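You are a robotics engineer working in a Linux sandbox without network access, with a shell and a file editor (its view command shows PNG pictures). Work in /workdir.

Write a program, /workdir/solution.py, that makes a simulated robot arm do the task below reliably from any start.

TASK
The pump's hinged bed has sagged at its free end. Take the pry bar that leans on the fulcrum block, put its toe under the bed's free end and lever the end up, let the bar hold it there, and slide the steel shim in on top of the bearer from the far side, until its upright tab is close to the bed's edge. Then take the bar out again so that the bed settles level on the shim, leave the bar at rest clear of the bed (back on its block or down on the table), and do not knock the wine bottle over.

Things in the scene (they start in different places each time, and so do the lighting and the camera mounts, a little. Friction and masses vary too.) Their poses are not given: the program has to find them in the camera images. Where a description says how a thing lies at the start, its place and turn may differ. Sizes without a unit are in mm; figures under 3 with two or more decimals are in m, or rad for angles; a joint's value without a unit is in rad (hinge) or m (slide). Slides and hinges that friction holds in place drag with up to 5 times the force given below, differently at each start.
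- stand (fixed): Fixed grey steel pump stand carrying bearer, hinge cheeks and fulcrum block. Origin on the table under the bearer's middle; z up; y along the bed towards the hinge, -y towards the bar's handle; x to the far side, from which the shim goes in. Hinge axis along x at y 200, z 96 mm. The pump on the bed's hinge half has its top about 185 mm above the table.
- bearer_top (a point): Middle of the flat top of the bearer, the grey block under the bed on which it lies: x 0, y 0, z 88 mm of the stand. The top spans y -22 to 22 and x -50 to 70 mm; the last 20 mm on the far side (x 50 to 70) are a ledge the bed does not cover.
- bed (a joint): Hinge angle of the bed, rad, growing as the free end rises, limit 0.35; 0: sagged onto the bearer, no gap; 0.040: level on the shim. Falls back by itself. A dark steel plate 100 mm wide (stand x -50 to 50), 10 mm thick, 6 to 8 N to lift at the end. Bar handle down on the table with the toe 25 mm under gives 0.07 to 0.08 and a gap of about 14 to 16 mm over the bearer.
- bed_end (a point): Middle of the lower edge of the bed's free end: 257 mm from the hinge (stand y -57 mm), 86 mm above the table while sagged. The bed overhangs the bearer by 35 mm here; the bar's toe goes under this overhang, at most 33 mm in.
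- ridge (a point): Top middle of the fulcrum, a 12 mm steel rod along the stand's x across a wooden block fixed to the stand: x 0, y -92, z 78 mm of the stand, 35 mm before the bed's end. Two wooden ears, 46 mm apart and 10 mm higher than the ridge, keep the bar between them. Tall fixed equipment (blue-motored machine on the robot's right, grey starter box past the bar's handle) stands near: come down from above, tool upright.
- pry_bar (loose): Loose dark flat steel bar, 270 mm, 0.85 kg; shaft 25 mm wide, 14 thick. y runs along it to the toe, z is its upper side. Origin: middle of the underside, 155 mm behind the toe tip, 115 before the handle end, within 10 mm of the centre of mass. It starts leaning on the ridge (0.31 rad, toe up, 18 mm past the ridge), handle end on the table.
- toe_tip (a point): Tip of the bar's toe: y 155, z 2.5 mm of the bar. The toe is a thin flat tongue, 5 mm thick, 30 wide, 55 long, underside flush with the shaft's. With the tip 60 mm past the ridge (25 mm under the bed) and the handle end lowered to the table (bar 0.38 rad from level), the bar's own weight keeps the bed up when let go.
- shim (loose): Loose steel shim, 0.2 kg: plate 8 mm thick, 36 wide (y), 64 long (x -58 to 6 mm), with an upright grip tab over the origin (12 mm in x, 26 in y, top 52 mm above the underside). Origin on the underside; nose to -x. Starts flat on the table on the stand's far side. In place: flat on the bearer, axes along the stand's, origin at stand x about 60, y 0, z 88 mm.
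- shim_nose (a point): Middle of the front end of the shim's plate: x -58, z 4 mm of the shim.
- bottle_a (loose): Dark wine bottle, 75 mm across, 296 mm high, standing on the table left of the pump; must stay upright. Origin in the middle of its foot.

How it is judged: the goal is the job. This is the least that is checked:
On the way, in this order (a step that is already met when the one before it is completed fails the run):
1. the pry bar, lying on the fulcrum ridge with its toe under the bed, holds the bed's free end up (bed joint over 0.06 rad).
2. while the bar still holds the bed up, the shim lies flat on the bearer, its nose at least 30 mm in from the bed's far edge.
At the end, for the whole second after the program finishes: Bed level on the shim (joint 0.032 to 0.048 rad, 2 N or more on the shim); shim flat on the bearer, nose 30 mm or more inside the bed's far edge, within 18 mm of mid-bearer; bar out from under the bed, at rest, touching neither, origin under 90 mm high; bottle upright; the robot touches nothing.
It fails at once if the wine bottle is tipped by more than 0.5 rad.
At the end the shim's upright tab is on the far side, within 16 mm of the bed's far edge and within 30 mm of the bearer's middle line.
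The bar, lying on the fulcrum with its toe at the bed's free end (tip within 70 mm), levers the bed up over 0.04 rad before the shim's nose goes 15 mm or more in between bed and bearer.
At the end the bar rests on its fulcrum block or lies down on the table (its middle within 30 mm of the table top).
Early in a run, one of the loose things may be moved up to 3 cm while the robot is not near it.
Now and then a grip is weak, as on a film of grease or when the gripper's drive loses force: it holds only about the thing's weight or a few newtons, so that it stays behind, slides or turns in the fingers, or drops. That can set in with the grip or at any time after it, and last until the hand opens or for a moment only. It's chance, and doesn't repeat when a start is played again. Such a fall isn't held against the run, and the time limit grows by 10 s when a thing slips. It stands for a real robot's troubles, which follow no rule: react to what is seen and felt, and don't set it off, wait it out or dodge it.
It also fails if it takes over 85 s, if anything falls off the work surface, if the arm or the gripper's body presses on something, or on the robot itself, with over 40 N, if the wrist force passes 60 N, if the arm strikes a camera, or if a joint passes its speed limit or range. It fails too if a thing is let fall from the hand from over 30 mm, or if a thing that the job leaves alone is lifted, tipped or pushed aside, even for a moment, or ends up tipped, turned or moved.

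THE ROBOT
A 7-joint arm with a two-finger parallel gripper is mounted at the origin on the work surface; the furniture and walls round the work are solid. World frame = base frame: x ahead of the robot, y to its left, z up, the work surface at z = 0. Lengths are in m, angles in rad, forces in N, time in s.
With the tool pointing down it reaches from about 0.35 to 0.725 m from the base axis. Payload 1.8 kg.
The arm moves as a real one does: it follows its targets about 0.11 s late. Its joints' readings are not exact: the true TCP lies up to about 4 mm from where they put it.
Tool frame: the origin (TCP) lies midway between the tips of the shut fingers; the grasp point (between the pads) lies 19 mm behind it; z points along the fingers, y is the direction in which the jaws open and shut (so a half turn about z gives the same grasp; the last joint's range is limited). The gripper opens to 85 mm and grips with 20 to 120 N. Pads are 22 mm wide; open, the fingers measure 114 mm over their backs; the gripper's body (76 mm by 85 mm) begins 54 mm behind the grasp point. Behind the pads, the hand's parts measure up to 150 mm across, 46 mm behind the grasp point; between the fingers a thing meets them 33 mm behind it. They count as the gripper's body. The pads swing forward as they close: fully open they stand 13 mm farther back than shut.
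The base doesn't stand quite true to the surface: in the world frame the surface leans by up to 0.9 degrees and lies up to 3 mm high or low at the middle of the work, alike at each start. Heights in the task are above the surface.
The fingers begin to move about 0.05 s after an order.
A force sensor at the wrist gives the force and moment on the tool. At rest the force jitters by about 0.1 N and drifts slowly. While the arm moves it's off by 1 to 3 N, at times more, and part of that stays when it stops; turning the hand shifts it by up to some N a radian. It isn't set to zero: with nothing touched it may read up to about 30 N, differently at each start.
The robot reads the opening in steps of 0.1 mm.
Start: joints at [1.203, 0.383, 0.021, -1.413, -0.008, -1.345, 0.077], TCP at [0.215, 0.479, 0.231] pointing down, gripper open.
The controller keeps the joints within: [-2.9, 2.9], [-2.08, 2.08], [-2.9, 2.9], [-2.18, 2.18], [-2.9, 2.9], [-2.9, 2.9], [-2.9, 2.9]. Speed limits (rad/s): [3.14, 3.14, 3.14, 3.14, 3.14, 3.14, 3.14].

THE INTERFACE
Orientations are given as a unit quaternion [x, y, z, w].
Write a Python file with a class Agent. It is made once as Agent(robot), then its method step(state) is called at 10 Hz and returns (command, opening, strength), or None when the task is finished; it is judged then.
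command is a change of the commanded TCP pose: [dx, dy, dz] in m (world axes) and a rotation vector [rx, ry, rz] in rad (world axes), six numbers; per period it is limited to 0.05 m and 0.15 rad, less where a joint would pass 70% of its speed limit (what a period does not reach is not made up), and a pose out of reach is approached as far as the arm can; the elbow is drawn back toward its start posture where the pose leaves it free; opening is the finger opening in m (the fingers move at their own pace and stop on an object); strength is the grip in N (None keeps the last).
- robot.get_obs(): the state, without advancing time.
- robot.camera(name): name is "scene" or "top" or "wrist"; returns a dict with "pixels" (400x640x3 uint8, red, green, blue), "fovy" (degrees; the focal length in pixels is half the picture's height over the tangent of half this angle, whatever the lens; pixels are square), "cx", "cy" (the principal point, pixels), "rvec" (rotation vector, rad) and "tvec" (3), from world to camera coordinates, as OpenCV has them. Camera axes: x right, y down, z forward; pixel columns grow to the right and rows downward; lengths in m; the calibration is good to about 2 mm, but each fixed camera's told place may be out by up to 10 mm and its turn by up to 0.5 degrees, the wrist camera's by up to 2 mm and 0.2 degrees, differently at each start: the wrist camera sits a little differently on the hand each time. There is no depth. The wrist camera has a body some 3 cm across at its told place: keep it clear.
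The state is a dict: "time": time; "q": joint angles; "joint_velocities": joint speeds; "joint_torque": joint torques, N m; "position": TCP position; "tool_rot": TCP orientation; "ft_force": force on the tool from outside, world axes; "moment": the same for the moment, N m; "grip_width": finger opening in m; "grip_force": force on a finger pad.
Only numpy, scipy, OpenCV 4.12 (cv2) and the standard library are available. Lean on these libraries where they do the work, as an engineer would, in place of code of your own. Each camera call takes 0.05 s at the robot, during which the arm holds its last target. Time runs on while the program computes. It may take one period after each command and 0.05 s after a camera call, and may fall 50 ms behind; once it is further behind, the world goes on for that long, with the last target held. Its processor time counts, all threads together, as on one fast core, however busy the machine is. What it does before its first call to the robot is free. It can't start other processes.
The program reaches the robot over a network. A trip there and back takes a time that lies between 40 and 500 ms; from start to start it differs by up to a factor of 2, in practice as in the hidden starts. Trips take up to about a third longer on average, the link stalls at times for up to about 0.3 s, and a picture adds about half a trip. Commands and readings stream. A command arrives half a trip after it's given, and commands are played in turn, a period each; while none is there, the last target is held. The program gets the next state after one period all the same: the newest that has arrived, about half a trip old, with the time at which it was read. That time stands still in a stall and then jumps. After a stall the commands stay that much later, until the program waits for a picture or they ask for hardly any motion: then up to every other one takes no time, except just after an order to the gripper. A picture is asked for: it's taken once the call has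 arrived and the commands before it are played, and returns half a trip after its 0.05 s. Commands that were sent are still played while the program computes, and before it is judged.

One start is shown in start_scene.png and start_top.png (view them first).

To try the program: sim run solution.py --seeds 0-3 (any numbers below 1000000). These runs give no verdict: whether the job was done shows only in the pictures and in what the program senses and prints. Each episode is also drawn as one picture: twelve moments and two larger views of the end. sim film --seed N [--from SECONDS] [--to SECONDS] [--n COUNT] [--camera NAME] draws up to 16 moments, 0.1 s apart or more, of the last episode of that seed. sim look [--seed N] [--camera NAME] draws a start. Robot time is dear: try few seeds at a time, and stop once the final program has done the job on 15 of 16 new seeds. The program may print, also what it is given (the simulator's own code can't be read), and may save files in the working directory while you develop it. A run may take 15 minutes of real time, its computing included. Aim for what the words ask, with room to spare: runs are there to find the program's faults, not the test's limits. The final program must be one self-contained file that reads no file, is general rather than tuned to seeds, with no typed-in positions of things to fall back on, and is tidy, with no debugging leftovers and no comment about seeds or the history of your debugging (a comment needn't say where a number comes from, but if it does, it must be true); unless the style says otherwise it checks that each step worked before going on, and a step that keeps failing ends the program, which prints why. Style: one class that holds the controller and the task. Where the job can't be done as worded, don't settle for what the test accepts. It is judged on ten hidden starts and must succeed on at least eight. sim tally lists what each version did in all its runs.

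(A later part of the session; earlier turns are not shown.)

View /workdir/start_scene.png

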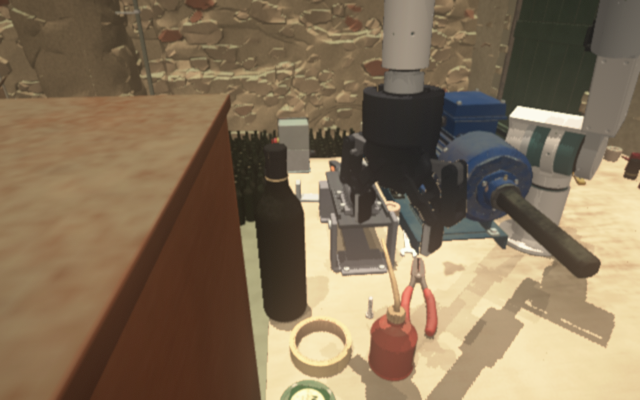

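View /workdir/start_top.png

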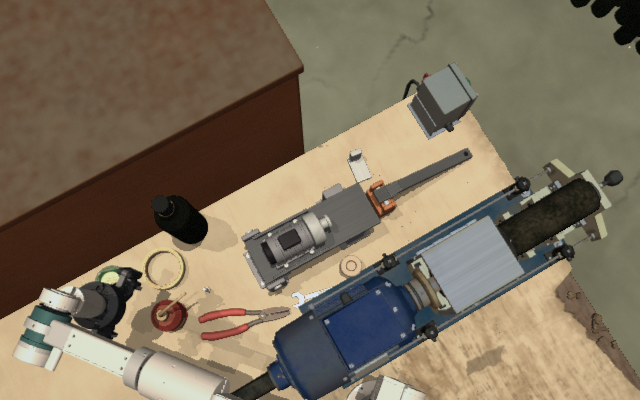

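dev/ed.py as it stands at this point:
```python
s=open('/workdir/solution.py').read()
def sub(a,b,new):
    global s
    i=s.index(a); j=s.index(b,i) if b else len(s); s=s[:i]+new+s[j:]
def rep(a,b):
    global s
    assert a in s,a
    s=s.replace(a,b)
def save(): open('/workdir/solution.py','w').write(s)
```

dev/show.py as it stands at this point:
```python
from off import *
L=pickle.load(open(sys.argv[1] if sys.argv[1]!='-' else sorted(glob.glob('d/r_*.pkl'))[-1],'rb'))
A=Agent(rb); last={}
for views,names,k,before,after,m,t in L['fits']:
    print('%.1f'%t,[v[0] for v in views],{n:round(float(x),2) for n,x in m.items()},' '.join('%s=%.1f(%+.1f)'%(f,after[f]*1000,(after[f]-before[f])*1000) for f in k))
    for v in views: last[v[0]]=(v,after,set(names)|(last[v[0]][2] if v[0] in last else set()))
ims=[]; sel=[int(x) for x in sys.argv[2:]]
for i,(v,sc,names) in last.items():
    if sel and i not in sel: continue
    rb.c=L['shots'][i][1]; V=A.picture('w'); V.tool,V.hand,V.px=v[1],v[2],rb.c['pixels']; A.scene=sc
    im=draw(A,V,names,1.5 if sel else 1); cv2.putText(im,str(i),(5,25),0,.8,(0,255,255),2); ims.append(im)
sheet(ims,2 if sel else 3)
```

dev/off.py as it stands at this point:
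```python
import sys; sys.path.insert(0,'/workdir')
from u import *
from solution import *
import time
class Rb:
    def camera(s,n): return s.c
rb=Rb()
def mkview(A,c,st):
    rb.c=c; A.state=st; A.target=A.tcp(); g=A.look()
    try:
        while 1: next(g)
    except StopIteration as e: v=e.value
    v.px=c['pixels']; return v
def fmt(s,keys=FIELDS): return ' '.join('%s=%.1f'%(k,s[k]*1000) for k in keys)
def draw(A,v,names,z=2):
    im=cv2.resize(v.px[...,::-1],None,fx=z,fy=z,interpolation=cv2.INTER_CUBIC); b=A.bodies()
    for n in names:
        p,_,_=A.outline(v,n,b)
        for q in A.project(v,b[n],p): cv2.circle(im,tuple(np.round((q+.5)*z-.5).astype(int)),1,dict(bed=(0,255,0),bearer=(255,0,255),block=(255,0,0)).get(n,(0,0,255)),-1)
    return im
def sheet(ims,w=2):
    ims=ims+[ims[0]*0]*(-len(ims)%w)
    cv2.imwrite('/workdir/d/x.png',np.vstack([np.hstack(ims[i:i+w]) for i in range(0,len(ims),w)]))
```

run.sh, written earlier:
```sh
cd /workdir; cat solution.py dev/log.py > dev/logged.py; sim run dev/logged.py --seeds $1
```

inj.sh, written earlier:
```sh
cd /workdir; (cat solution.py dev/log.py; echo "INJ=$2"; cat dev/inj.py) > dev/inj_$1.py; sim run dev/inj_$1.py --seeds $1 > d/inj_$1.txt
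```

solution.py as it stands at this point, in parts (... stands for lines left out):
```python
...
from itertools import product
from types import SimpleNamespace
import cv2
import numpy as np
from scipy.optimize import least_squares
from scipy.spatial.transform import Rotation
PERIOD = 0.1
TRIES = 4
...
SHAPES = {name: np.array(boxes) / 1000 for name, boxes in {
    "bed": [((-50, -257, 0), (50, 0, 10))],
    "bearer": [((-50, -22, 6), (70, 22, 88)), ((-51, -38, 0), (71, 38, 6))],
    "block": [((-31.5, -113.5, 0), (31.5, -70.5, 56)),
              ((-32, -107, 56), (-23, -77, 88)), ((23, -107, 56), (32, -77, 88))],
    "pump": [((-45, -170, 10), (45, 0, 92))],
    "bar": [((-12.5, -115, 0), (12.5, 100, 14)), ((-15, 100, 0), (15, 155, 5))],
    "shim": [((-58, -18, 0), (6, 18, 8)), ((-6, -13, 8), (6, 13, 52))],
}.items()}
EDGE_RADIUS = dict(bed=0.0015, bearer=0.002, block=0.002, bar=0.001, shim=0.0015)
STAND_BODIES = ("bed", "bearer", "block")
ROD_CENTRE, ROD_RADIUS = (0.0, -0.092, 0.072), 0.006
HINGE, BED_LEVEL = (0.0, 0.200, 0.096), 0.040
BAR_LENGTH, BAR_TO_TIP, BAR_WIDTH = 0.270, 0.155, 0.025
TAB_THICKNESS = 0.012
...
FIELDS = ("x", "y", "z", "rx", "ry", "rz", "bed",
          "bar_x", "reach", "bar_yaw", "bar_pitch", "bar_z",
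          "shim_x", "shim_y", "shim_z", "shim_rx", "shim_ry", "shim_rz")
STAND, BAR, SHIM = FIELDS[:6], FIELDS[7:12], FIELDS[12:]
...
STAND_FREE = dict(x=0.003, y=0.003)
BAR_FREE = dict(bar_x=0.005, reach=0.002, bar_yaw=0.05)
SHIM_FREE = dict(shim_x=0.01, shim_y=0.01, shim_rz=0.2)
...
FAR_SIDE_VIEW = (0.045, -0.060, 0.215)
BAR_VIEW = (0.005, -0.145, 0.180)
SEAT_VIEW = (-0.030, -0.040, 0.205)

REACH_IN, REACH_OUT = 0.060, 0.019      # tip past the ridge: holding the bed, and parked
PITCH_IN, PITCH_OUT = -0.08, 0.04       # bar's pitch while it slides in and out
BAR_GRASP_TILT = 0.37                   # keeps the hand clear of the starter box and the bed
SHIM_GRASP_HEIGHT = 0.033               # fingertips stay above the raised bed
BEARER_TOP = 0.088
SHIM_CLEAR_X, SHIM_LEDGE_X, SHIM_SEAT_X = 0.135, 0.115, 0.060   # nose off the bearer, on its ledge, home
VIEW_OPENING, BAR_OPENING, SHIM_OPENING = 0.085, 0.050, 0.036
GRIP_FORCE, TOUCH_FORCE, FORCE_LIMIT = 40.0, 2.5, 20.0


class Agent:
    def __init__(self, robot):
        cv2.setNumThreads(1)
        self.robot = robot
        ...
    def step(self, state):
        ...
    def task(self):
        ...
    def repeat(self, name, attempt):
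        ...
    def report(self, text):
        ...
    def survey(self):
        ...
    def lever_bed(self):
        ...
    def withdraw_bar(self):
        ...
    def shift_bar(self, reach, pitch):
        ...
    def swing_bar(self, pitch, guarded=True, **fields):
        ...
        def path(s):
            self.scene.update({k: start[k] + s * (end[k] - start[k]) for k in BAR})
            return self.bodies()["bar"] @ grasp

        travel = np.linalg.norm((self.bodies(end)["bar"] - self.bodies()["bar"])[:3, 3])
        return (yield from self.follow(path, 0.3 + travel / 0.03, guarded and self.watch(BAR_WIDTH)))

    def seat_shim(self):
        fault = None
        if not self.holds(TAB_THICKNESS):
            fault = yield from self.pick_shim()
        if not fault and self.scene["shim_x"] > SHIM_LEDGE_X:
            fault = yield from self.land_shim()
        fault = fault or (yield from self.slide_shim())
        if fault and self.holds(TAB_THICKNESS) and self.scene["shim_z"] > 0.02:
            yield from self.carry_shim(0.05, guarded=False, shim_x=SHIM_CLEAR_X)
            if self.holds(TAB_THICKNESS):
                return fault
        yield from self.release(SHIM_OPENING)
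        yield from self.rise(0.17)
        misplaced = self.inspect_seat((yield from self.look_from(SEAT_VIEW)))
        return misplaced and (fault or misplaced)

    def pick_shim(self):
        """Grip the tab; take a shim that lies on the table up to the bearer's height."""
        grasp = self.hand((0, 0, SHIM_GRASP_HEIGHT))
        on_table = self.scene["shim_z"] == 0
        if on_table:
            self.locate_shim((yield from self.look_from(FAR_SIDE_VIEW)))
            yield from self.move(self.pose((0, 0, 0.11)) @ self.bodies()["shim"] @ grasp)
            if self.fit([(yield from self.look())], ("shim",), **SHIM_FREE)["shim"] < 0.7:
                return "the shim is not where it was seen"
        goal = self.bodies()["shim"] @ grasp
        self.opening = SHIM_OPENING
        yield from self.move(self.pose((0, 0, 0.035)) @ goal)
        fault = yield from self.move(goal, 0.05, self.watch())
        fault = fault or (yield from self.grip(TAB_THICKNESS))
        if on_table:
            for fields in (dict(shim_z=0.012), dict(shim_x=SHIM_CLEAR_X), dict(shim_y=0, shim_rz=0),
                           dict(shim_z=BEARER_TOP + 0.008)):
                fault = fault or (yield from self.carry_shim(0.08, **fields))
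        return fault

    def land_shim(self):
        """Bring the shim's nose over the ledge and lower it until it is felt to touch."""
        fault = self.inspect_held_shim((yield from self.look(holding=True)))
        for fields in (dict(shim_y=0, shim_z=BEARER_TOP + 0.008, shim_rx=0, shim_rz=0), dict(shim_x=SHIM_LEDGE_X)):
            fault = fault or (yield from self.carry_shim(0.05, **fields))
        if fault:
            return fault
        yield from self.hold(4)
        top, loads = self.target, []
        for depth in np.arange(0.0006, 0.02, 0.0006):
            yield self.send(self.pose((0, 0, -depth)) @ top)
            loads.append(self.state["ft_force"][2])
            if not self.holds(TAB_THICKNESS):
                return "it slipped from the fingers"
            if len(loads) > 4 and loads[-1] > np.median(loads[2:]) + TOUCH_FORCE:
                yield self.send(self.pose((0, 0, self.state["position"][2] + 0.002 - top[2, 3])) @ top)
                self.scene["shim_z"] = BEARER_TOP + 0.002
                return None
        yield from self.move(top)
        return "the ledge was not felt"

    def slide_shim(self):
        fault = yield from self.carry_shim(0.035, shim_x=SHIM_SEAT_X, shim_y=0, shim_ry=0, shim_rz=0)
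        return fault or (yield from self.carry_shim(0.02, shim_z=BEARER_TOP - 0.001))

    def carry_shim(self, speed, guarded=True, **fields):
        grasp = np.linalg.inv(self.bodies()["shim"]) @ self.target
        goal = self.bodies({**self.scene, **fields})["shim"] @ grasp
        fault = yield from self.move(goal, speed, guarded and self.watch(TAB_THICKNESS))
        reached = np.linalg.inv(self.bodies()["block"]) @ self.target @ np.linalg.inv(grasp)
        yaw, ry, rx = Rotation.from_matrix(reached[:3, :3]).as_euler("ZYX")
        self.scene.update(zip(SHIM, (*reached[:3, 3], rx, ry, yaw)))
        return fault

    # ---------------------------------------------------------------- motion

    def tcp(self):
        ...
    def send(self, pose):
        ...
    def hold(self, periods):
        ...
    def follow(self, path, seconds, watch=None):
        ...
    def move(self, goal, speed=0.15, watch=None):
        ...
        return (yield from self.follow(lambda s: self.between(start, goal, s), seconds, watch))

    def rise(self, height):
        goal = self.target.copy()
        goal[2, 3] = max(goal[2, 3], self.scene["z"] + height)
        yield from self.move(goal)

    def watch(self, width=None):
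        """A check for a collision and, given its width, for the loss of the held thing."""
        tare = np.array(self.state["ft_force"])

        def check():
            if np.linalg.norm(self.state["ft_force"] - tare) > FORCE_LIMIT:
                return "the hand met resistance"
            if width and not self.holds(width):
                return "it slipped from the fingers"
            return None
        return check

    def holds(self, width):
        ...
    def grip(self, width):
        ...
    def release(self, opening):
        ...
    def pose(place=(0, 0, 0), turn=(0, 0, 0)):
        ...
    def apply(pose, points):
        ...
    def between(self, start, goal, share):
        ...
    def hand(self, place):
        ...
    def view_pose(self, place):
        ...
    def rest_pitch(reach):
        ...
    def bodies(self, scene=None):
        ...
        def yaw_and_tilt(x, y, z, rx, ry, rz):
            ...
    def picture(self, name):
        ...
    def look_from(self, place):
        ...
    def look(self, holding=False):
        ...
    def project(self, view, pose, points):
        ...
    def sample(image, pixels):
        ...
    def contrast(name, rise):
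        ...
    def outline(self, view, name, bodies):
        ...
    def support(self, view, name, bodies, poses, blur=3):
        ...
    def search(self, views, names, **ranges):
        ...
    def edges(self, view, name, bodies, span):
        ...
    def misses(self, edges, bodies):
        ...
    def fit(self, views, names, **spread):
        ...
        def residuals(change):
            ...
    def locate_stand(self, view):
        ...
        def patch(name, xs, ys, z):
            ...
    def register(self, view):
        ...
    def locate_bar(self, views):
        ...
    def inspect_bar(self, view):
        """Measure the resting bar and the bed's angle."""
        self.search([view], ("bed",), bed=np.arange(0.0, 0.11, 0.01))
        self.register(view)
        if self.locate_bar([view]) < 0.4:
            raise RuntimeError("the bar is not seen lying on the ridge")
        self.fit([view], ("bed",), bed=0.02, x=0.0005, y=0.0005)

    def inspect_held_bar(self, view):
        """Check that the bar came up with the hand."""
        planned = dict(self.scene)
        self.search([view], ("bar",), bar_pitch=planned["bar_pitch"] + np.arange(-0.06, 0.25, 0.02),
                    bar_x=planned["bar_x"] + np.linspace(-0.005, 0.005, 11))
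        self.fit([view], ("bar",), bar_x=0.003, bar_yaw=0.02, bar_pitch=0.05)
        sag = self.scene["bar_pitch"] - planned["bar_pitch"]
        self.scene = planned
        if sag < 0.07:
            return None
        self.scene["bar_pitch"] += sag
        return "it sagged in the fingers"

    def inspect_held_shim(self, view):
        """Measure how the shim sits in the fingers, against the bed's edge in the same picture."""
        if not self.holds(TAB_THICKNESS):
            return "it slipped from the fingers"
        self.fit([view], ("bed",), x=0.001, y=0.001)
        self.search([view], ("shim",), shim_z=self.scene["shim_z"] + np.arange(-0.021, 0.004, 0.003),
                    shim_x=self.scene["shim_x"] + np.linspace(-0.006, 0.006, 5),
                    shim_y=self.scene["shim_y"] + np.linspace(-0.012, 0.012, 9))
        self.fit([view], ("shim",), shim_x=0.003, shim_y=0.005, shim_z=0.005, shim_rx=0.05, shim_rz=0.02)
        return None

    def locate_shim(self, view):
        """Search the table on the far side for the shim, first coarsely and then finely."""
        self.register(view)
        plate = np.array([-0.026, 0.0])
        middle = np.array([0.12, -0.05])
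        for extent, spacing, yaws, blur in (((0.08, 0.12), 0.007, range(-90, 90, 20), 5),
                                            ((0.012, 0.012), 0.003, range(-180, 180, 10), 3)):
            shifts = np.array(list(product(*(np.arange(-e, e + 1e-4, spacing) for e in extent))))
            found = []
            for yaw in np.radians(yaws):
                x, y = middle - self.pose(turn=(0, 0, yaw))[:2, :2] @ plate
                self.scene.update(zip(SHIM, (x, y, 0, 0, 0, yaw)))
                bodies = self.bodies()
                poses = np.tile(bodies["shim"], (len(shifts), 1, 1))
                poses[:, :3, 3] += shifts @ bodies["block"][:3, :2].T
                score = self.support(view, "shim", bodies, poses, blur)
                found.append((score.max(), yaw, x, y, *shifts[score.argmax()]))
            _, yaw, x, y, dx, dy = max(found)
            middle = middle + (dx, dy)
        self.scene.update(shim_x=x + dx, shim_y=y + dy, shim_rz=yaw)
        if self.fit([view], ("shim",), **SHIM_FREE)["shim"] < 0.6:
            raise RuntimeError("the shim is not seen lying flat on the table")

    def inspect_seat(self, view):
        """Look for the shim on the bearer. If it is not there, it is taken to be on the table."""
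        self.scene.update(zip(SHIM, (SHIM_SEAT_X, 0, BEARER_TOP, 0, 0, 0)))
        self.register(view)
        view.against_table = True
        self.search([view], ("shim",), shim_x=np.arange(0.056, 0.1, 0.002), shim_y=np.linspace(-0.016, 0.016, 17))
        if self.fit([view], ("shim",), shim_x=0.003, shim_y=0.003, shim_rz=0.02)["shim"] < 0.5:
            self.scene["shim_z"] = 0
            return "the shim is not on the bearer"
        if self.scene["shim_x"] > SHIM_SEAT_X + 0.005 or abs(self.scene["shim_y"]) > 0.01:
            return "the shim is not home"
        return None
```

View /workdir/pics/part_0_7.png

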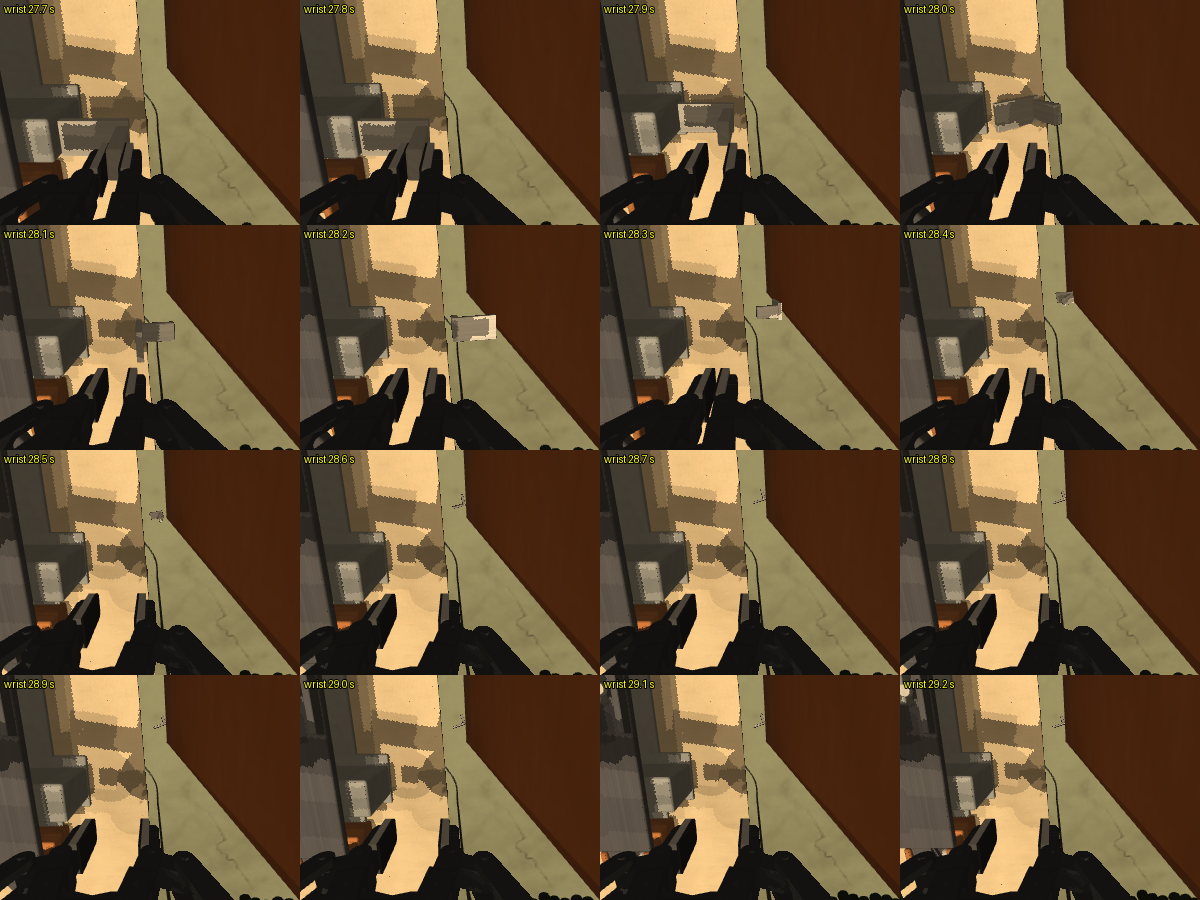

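```bash
cd /workdir; python3 - <<'E'
import sys; sys.path.insert(0,'dev')
from ed import *
sub('    def seat_shim','    def slide_shim','''    def seat_shim(self):
        """One try at the shim, from wherever the last try left it: table, hand or bearer."""
        fault = None
        if not self.holds(TAB_THICKNESS):
            fault = yield from self.pick_shim()
        if not fault and not self.shim_on_bearer():
            fault = yield from self.land_shim()
        fault = fault or (yield from self.slide_shim())

        low = self.scene["shim_z"] < 2 * SHIM_LIFT
        if fault and self.holds(TAB_THICKNESS):
            retreat = dict(shim_z=0) if low else dict(shim_x=SHIM_CLEAR_X)
            yield from self.carry_shim(0.05, guarded=False, **retreat)
            if not low and self.holds(TAB_THICKNESS):
                return fault
        yield from self.release(SHIM_OPENING)
        yield from self.rise(0.17)
        if low:
            self.scene["shim_z"] = 0
            return fault
        misplaced = self.inspect_seat((yield from self.look_from(SEAT_VIEW)))
        return misplaced and (fault or misplaced)

    def shim_on_bearer(self):
        return self.scene["shim_z"] > BEARER_TOP / 2 and self.scene["shim_x"] < SHIM_LEDGE_X

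    def pick_shim(self):
        """Grip the tab. A shim on the table is carried, low down, to the front of the bearer."""
        grasp = self.hand((0, 0, SHIM_GRASP_HEIGHT))
        on_table = not self.shim_on_bearer()
        if on_table:
            self.locate_shim((yield from self.look_from(FAR_SIDE_VIEW)))
            yield from self.move(self.pose((0, 0, 0.11)) @ self.bodies()["shim"] @ grasp)
            if self.fit([(yield from self.look())], ("shim",), **SHIM_FREE)["shim"] < 0.6:
                return "the shim is not where it was seen"
        goal = self.bodies()["shim"] @ grasp
        self.opening = SHIM_OPENING
        yield from self.move(self.pose((0, 0, 0.035)) @ goal)
        fault = yield from self.move(goal, 0.05, self.watch())
        fault = fault or (yield from self.grip(TAB_THICKNESS))
        if on_table:
            for fields in (dict(shim_z=SHIM_LIFT), dict(shim_x=SHIM_CLEAR_X), dict(shim_y=0, shim_rz=0)):
                fault = fault or (yield from self.carry_shim(0.08, **fields))
        return fault

    def land_shim(self):
        """Bring the shim's nose over the ledge and lower it until it is felt to touch."""
        fault = self.inspect_held_shim((yield from self.look(holding=True)))
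        fault = fault or (yield from self.carry_shim(0.1, shim_y=0, shim_z=BEARER_TOP + 0.008, shim_rx=0))
        fault = fault or (yield from self.carry_shim(0.05, shim_x=SHIM_LEDGE_X))
        if fault:
            return fault
        yield from self.hold(4)
        top, loads = self.target, []
        for depth in np.arange(0.0006, 0.02, 0.0006):
            yield self.send(self.pose((0, 0, -depth)) @ top)
            loads.append(self.state["ft_force"][2])
            if not self.holds(TAB_THICKNESS):
                return SLIPPED
            if len(loads) > 4 and loads[-1] > np.median(loads[2:]) + TOUCH_FORCE:
                yield self.send(self.pose((0, 0, self.state["position"][2] + SHIM_FLOAT - top[2, 3])) @ top)
                self.scene["shim_z"] = BEARER_TOP + SHIM_FLOAT
                return None
        yield from self.move(top)
        return "the ledge was not felt"

''')
rep("0.135, 0.115, 0.060 ","0.137, 0.115, 0.060 ")
rep("BEARER_TOP = 0.088\n","BEARER_TOP = 0.088\nSHIM_LIFT, SHIM_FLOAT = 0.012, 0.002    # carried over the table, and slid over the bearer\n")
rep('''                return "it slipped from the fingers"
            return None
        return check''','''                return SLIPPED
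            return None
        return check''')
rep("TRIES = 4\n",'TRIES = 4\nSLIPPED = "it slipped from the fingers"\n')
rep("def watch(self, width=None):","def watch(self, width=None, limit=FORCE_LIMIT):")
rep("- tare) > FORCE_LIMIT","- tare) > limit")
rep("guarded and self.watch(TAB_THICKNESS))","guarded and self.watch(TAB_THICKNESS, SHIM_FORCE_LIMIT))")
rep("GRIP_FORCE, TOUCH_FORCE, FORCE_LIMIT = 40.0, 2.5, 20.0","GRIP_FORCE, TOUCH_FORCE, FORCE_LIMIT, SHIM_FORCE_LIMIT = 40.0, 2.5, 20.0, 15.0")
sub('    def inspect_held_shim','    def locate_shim','''    def inspect_held_shim(self, view):
        """Check the grip: near the table a poor one is taken again, higher up it is allowed for."""
        if not self.holds(TAB_THICKNESS):
            return SLIPPED
        planned = dict(self.scene)
        self.search([view], ("shim",), shim_z=planned["shim_z"] + np.arange(-0.021, 0.004, 0.003),
                    shim_x=planned["shim_x"] + np.linspace(-0.006, 0.006, 5),
                    shim_y=planned["shim_y"] + np.linspace(-0.012, 0.012, 9))
        self.fit([view], ("shim",), shim_x=0.003, shim_y=0.005, shim_z=0.005, shim_rx=0.05, shim_rz=0.02)
        if planned["shim_z"] > 2 * SHIM_LIFT:
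            return None
        seen, self.scene = self.scene, planned
        shift = max(planned["shim_z"] - seen["shim_z"], abs(planned["shim_y"] - seen["shim_y"]))
        if shift > 0.006 or abs(seen["shim_rx"]) > 0.1:
            self.scene["shim_z"] = np.clip(seen["shim_z"], 0, SHIM_LIFT)
            return "it shifted in the fingers"
        return "the grip is weak" if self.state["grip_force"] < GRIP_FORCE / 2 else None

''')
rep('''            shifts = np.array(list(product(*(np.arange(-e, e + 1e-4, spacing) for e in extent))))
''','''            shifts = np.array(list(product(*(np.arange(-e, e + 1e-4, spacing) for e in extent))))
            shifts = shifts[np.any((middle + shifts - foot_corner) * (1, -1) > 0, axis=1)]
''')
rep('''        middle = np.array([0.12, -0.05])
''','''        middle = np.array([0.12, -0.05])
        foot_corner = (0.082, -0.050)       # the plate's middle cannot lie on the bearer's foot
''')
rep("SHIM_SEAT_X + 0.005","SHIM_SEAT_X + 0.004")
rep("        self.move(self.view_pose(FAR" if 0 else '''        self.register(view)
        plate''','''        self.scene["shim_z"] = 0
        self.register(view)
        plate''')
save()
E
sh dev/inj.sh 9 '[("w<.02 and p[2]>44 and p[1]>-40",3),("w>.02 and sc[\"shim_z\"]>.05 and p[2]>55",3)]' &
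sh dev/inj.sh 10 '[("w<.02 and p[2]>70",4)]' &
sh dev/inj.sh 11 '[("w>.02 and p[2]>50",1),("w<.02 and p[2]>38",1)]' &
wait; cat d/inj_{9,10,11}.txt; for f in $(cat d/inj_{9,10,11}.txt | grep -o 'd/r_.*pkl'); do python3 dev/show.py $f | grep -E "shim|pitch"; echo; done
```

```text
seed 9: ran (64.65 s, 1.36 s of it while the program computed)
  peaks (forces smoothed over 0.04 s; joint_speed as a share of its limit): {'wrist_N': 8.55, 'joint_speed': 0.51}
  printed:
    /workdir/d/r_1799219563414.pkl
     18.6 s  lever the bed up: ok
    inject w<.02 and p[2]>44 and p[1]>-40 25.9917
     28.0 s  seat the shim: it slipped from the fingers
     44.5 s  seat the shim: ok
    inject w>.02 and sc["shim_z"]>.05 and p[2]>55 49.7833
     52.6 s  take the bar out: it slipped from the fingers
     63.3 s  take the bar out: ok
     63.3 s  job done
seed 9 drawn, picture: /workdir/pics/film_28_9.png
1 run
seed 10: ran (60.31 s, 0.83 s of it while the program computed)
  peaks (forces smoothed over 0.04 s; joint_speed as a share of its limit): {'wrist_N': 9.1, 'joint_speed': 0.48}
  printed:
    /workdir/d/r_1799219562928.pkl
     19.0 s  lever the bed up: ok
     29.0 s  seat the shim: it shifted in the fingers
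     38.3 s  seat the shim: it shifted in the fingers
     47.6 s  seat the shim: it shifted in the fingers
    inject w<.02 and p[2]>70 55.4583
     58.9 s  seat the shim: it slipped from the fingers
    Stopped at 58.9 s: could not seat the shim: it slipped from the fingers
seed 10 drawn, picture: /workdir/pics/film_27_10.png
1 run
seed 11: ran (64.37 s, 1.01 s of it while the program computed)
  peaks (forces smoothed over 0.04 s; joint_speed as a share of its limit): {'wrist_N': 8.58, 'joint_speed': 0.46}
  printed:
    /workdir/d/r_1799219563300.pkl
    inject w>.02 and p[2]>50 10.3
     13.4 s  lever the bed up: it slipped from the fingers
     25.6 s  lever the bed up: ok
    inject w<.02 and p[2]>38 31.2917
     33.1 s  seat the shim: it slipped from the fingers
     50.8 s  seat the shim: ok
     62.9 s  take the bar out: ok
     62.9 s  job done
seed 11 drawn, picture: /workdir/pics/film_26_11.png
1 run
12.4 [3] {'bar': 0.2} bar_x=-0.4(+0.8) bar_yaw=3.2(-9.1) bar_pitch=-366.9(+8.4)
20.3 [5] {'shim': 0.96} shim_x=113.0(-1.6) shim_y=-104.5(-2.9) shim_rz=-257.9(-83.3)
22.0 [6] {'shim': 1.0} shim_x=112.9(-0.1) shim_y=-103.6(+0.8) shim_rz=-263.9(-6.0)
29.6 [7] {'shim': 0.96} shim_x=137.7(-1.3) shim_y=-40.7(+0.3) shim_rz=17.7(+17.7)
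31.4 [8] {'shim': 0.93} shim_x=137.6(-0.0) shim_y=-40.6(+0.0) shim_rz=20.3(+2.5)
35.8 [9] {'shim': 1.0} shim_x=138.1(+1.1) shim_y=-0.3(+2.7) shim_z=14.2(+5.2) shim_rx=-11.9(-11.9) shim_rz=2.2(+2.2)
44.5 [10] {'shim': 0.81} shim_x=60.5(+0.5) shim_y=0.2(+0.2) shim_rz=2.0(+2.0)

12.8 [3] {'bar': 0.2} bar_x=-2.6(+1.3) bar_yaw=-9.5(-21.1) bar_pitch=-358.7(+16.6)
20.5 [5] {'shim': 0.99} shim_x=126.5(+0.5) shim_y=-64.0(-2.0) shim_rz=-93.9(-93.9)
22.2 [6] {'shim': 1.0} shim_x=126.6(+0.2) shim_y=-64.0(+0.0) shim_rz=-93.8(+0.1)
27.1 [7] {'shim': 0.78} shim_x=134.6(+0.6) shim_y=-3.5(-0.5) shim_z=1.2(+1.2) shim_rx=3.2(+3.2) shim_rz=2.3(+2.3)
30.7 [8] {'shim': 0.96} shim_x=135.0(-1.0) shim_y=-0.1(-1.1) shim_rz=-7.2(-7.2)
32.5 [9] {'shim': 1.0} shim_x=135.7(+0.7) shim_y=-0.6(-0.5) shim_rz=-3.9(+3.4)
36.4 [10] {'shim': 0.81} shim_x=134.6(+0.6) shim_y=-3.6(-0.6) shim_z=0.8(+0.8) shim_rx=6.9(+6.9) shim_rz=0.4(+0.4)
40.0 [11] {'shim': 0.96} shim_x=135.6(-0.4) shim_y=0.6(-0.4) shim_rz=-10.5(-10.5)
41.8 [12] {'shim': 1.0} shim_x=136.3(+0.7) shim_y=0.1(-0.4) shim_rz=-8.3(+2.3)
45.7 [13] {'shim': 0.81} shim_x=134.4(+0.4) shim_y=-4.7(+1.3) shim_z=-0.9(+5.1) shim_rx=-2.0(-2.0) shim_rz=0.1(+0.1)
49.3 [14] {'shim': 0.96} shim_x=134.7(-1.3) shim_y=0.7(-0.3) shim_rz=2.8(+2.8)
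51.1 [15] {'shim': 1.0} shim_x=135.4(+0.7) shim_y=0.4(-0.4) shim_rz=8.1(+5.3)
55.2 [16] {'shim': 0.48} shim_x=136.6(-0.4) shim_y=1.0(+1.0) shim_z=14.2(+2.2) shim_rx=-11.1(-11.1) shim_rz=3.9(+3.9)
58.9 [17] {'shim': 0.33} shim_x=91.6(-0.4) shim_y=15.6(-0.4) shim_rz=7.6(+7.6)

19.3 [4] {'bar': 0.2} bar_x=0.4(+0.8) bar_yaw=-30.5(-13.1) bar_pitch=-360.4(+16.4)
27.2 [6] {'shim': 1.0} shim_x=144.2(+1.2) shim_y=-89.9(+0.1) shim_rz=13.2(+13.2)
29.0 [7] {'shim': 1.0} shim_x=143.5(-0.7) shim_y=-89.7(+0.2) shim_rz=10.0(-3.1)
34.7 [8] {'shim': 1.0} shim_x=144.5(+1.5) shim_y=-90.5(-0.5) shim_rz=19.7(+19.7)
36.6 [9] {'shim': 1.0} shim_x=143.8(-0.6) shim_y=-90.1(+0.4) shim_rz=17.8(-1.9)
41.7 [10] {'shim': 1.0} shim_x=138.1(+1.1) shim_y=0.9(+0.9) shim_z=14.4(+2.4) shim_rx=-11.3(-11.3) shim_rz=-1.7(-1.7)
50.8 [11] {'shim': 1.0} shim_x=60.4(+0.4) shim_y=0.5(+0.5) shim_rz=1.6(+1.6)
```

```bash
cd /workdir; python3 dev/show.py d/r_1799219562928.pkl 7 13 16 17 >/dev/null
```

View /workdir/d/x.png

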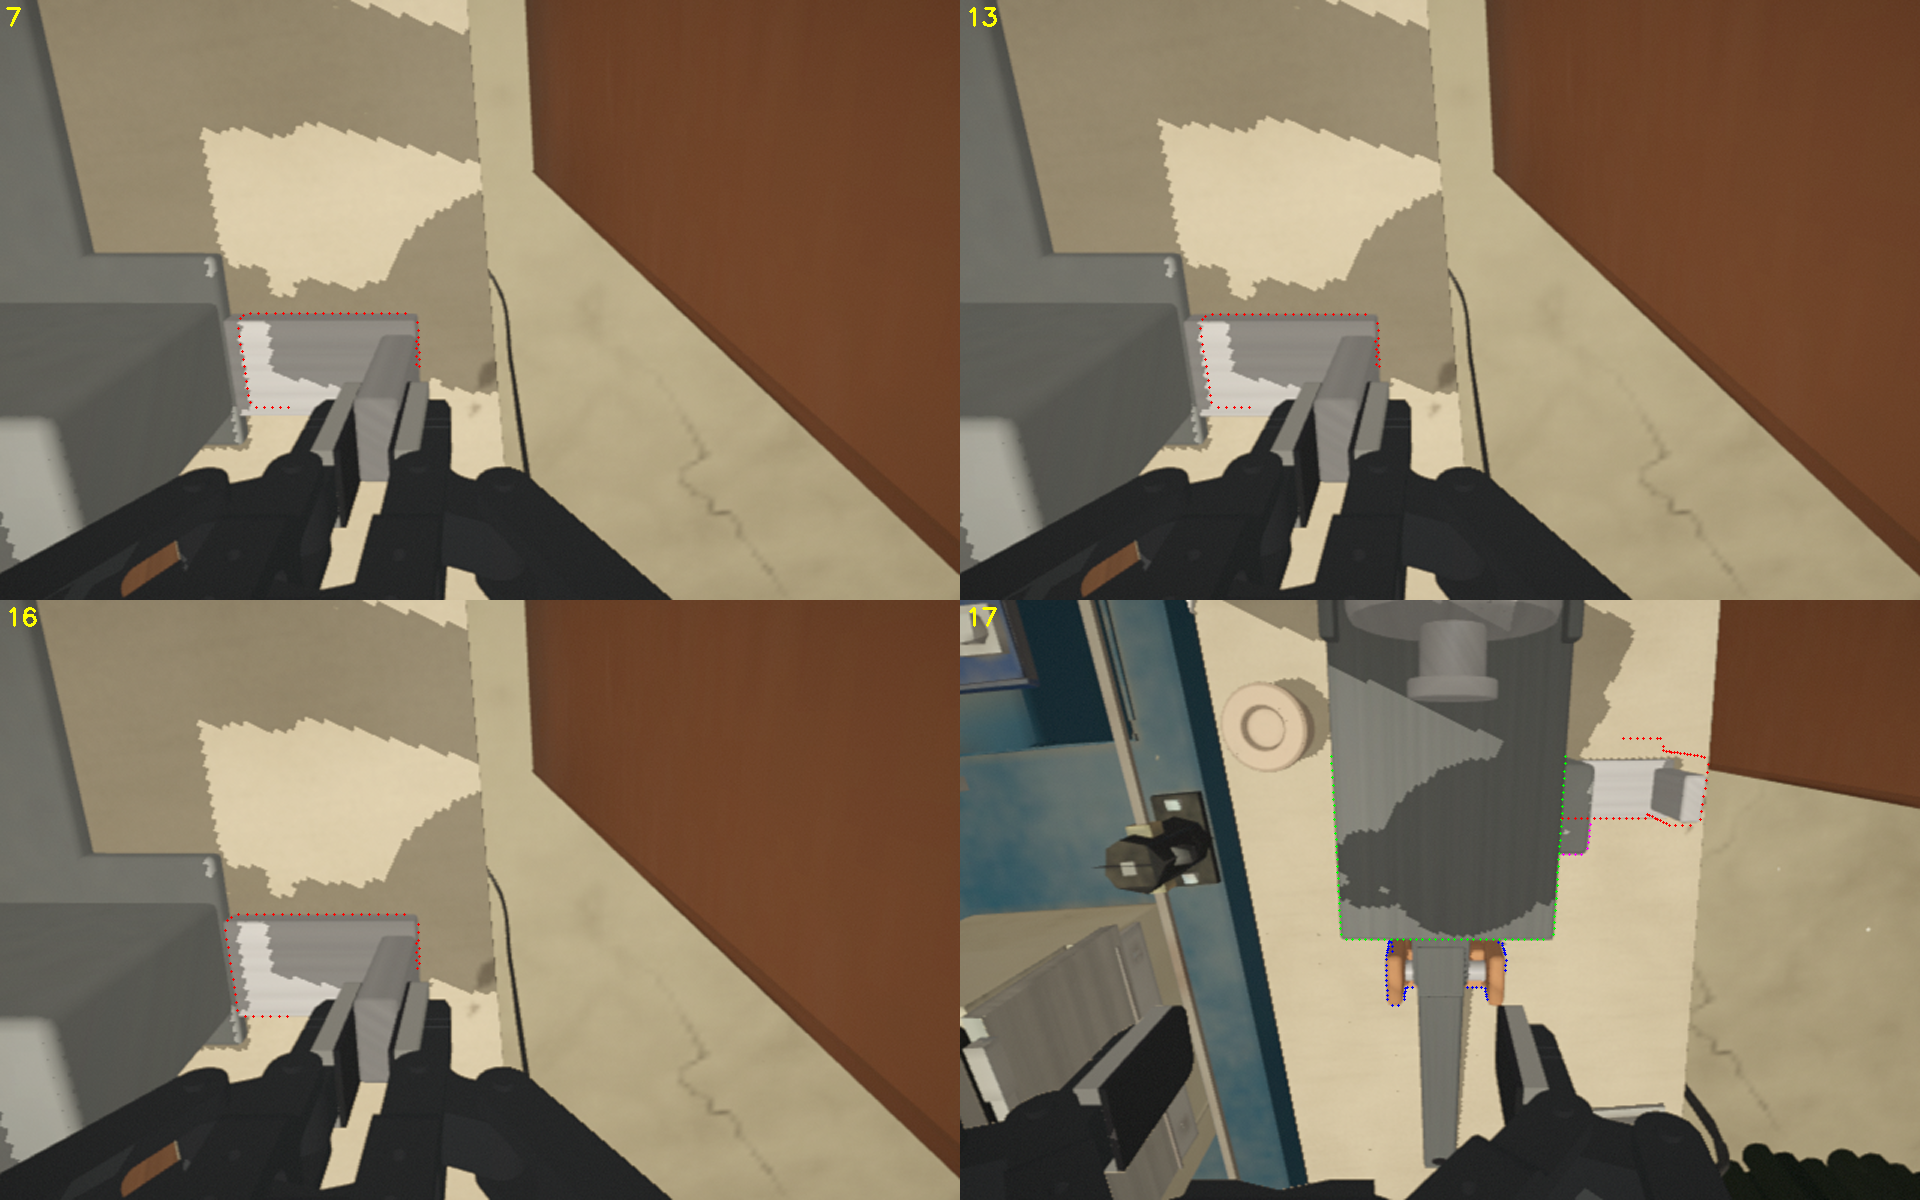

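```bash
cd /workdir; python3 - <<'E'
import sys; sys.path.insert(0,'dev')
from ed import *
rep('''        fault = None
        if not self.holds(TAB_THICKNESS):
            fault = yield from self.pick_shim()
''','''        if self.holds(TAB_THICKNESS):
            fault = None
            self.locate_held_shim((yield from self.look(holding=True)))
        else:
            fault = yield from self.pick_shim()
''')
rep('''            for fields in (dict(shim_z=SHIM_LIFT), dict(shim_x=SHIM_CLEAR_X), dict(shim_y=0, shim_rz=0)):
                fault = fault or (yield from self.carry_shim(0.08, **fields))
''','''            fault = fault or (yield from self.carry_shim(0.05, shim_z=SHIM_LIFT))
            fault = fault or self.inspect_held_shim((yield from self.look(holding=True)))
            fault = fault or (yield from self.carry_shim(0.08, shim_x=SHIM_CLEAR_X))
            fault = fault or (yield from self.carry_shim(0.08, shim_y=0, shim_rz=0))
''')
rep('''        fault = self.inspect_held_shim((yield from self.look(holding=True)))
        fault = fault or (yield from self.carry_shim(0.1, shim_y=0, shim_z=BEARER_TOP + 0.008, shim_rx=0))
''','''        fault = yield from self.carry_shim(0.1, shim_y=0, shim_z=BEARER_TOP + 0.008, shim_rx=0)
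''')
rep("np.arange(0.0006, 0.02, 0.0006)","np.arange(0.0006, 0.025, 0.0006)")
sub('    def inspect_held_shim','    def locate_shim','''    def locate_held_shim(self, view):
        view.against_table = True
        self.search([view], ("shim",), shim_z=self.scene["shim_z"] + np.arange(-0.021, 0.004, 0.003),
                    shim_x=self.scene["shim_x"] + np.linspace(-0.006, 0.006, 5),
                    shim_y=self.scene["shim_y"] + np.linspace(-0.012, 0.012, 9))
        return self.fit([view], ("shim",), shim_x=0.003, shim_y=0.005, shim_z=0.005,
                        shim_rx=0.05, shim_rz=0.02)["shim"]

    def inspect_held_shim(self, view):
        """Check that the shim came up with the hand, while it is still close to the table."""
        if not self.holds(TAB_THICKNESS):
            return SLIPPED
        planned = dict(self.scene)
        match = self.locate_held_shim(view)
        height, self.scene = self.scene["shim_z"], planned
        if match > 0.85 and height < SHIM_LIFT / 2:
            self.scene["shim_z"] = max(height, 0)
            return SAGGED
        return "the grip is weak" if self.state["grip_force"] < GRIP_FORCE / 2 else None

''')
rep('return "it sagged in the fingers"','return SAGGED')
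rep('SLIPPED = "it slipped from the fingers"\n','SLIPPED, SAGGED = "it slipped from the fingers", "it sagged in the fingers"\n')
rep('shim_rz=0.02)["shim"] < 0.5:','shim_rz=0.02)["shim"] < 0.6:')
save()
E
cat > dev/sum.py <<'E'
from off import *
import re
txt=open(sys.argv[1]).read(); ims=[]
for blk in re.split(r'\n(?=seed \d+: )','\n'+txt)[1:]:
    f=re.search(r'd/r_\d+.pkl',blk)
    if not f: print(blk); continue
    L=pickle.load(open(f[0],'rb')); F=L['fits']
    print(blk.split('\n')[0],re.search(r'\{.*\}',blk)[0]); 
    for l in blk.split('\n'):
        if re.search(r' s  |Stopped|inject|Error|fail',l) and not re.search('ok$|job done',l): print('   !!',l)
    o=[]
    for v,names,k,b,a,m,t in F:
        if 'bed' in k: o.append('bed %.0f reach %.0f x %.0f'%(a['bed']*1e3,a['reach']*1e3,a['bar_x']*1e3))
        elif 'bar_pitch' in k: o.append('sag %.0f'%((a['bar_pitch']+Agent.rest_pitch(a['reach'])+.08)*1e3))
        elif 'shim_z' in k: o.append('held z %.1f(%.2f)'%(a['shim_z']*1e3,m['shim']))
        elif 'shim_x' in k: o.append('shim %.0f,%.0f(%.2f)'%(a['shim_x']*1e3,a['shim_y']*1e3,m['shim']))
        elif names==('bar',): o.append('(%.2f)'%m['bar'])
    print('    ',' | '.join(o))
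    seat=[x for x in F if 'shim_x' in x[2]][-1][0][0][0] if any('shim_x' in x[2] for x in F) else -1
    im=np.hstack([L['shots'][seat][1]['pixels'][40:300,300:480],L['shots'][-1][1]['pixels'][:260,160:400]])[...,::-1].copy()
    cv2.putText(im,blk.split(':')[0],(5,250),0,.6,(0,0,255),2); ims.append(im)
sheet(ims,4)
E
sh dev/run.sh 10,12-18 > d/out.txt; python3 dev/sum.py d/out.txt
```

View /workdir/d/x.png

```text
seed 10: ran (49.45 s, 1.08 s of it while the program computed) {'wrist_N': 8.97, 'joint_speed': 0.48}
     (0.65) | (0.96) | bed -2 reach 19 x -2 | sag 36 | (0.93) | bed 73 reach 60 x -3 | shim 126,-64(0.99) | shim 127,-64(1.00) | held z 14.1(1.00) | shim 58,1(1.00) | (0.93) | bed 73 reach 60 x -3 | (0.96) | bed 38 reach 19 x -1
seed 12: ran (49.63 s, 0.88 s of it while the program computed) {'wrist_N': 8.54, 'joint_speed': 0.48}
     (0.63) | (0.96) | bed -2 reach 19 x 1 | sag 47 | (0.93) | bed 78 reach 63 x -2 | shim 142,-73(0.97) | shim 142,-72(1.00) | held z 14.5(1.00) | shim 59,0(1.00) | (0.93) | bed 78 reach 63 x -2 | (0.93) | bed 38 reach 19 x -0
seed 13: ran (58.71 s, 0.92 s of it while the program computed) {'wrist_N': 8.62, 'joint_speed': 0.48}
   !!      28.1 s  seat the shim: it sagged in the fingers
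     (0.63) | (0.93) | bed -1 reach 19 x -0 | sag 25 | (0.93) | bed 71 reach 59 x -1 | shim 143,-62(1.00) | shim 142,-62(1.00) | held z 2.9(1.00) | shim 144,-62(0.99) | shim 144,-62(1.00) | held z 14.3(1.00) | shim 61,0(0.89) | (0.93) | bed 71 reach 59 x -1 | (0.93) | bed 38 reach 19 x 1
seed 14: ran (49.37 s, 0.97 s of it while the program computed) {'wrist_N': 8.7, 'joint_speed': 0.54}
     (0.59) | (0.89) | bed -2 reach 20 x -0 | sag 37 | (0.87) | bed 73 reach 60 x -2 | shim 128,-93(0.99) | shim 128,-93(1.00) | held z 14.7(1.00) | shim 60,1(0.89) | (0.93) | bed 73 reach 59 x -2 | (0.89) | bed 38 reach 20 x 0
seed 15: ran (47.5 s, 1.04 s of it while the program computed) {'wrist_N': 8.29, 'joint_speed': 0.49}
   !!      27.6 s  seat the shim: it sagged in the fingers
   !!      44.7 s  seat the shim: the shim is not on the bearer
   !!     Stopped at 46.1 s: the shim is not seen lying flat on the table
     (0.74) | (0.89) | bed -4 reach 20 x 1 | sag 50 | (0.93) | bed 76 reach 62 x -4 | shim 128,-64(0.93) | shim 128,-63(0.80) | held z 2.8(0.96) | shim 126,-63(0.95) | shim 127,-63(0.82) | held z 13.9(1.00) | shim 57,-2(0.32) | shim 209,-42(0.39)
seed 16: ran (48.8 s, 1.23 s of it while the program computed) {'wrist_N': 8.63, 'joint_speed': 0.48}
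     (0.69) | (0.96) | bed -1 reach 20 x -1 | sag 25 | (0.93) | bed 77 reach 62 x -3 | shim 114,-76(0.94) | shim 114,-75(0.98) | held z 14.0(1.00) | shim 59,-1(0.96) | (0.93) | bed 78 reach 62 x -3 | (0.89) | bed 37 reach 19 x -0
seed 17: ran (50.33 s, 0.94 s of it while the program computed) {'wrist_N': 8.54, 'joint_speed': 0.47}
     (0.62) | (0.92) | bed -3 reach 20 x -3 | sag 42 | (0.93) | bed 76 reach 63 x -2 | shim 137,-136(1.00) | shim 136,-135(1.00) | held z 14.0(1.00) | shim 59,0(0.88) | (0.93) | bed 77 reach 63 x -2 | (0.89) | bed 36 reach 19 x 0
seed 18: ran (50.1 s, 0.53 s of it while the program computed) {'wrist_N': 8.55, 'joint_speed': 0.48}
     (0.59) | (0.89) | bed -4 reach 19 x 2 | sag 39 | (0.93) | bed 76 reach 62 x -2 | shim 128,-128(0.95) | shim 128,-127(1.00) | held z 14.5(1.00) | shim 60,0(0.85) | (0.93) | bed 76 reach 62 x -2 | (0.93) | bed 38 reach 18 x 0
```

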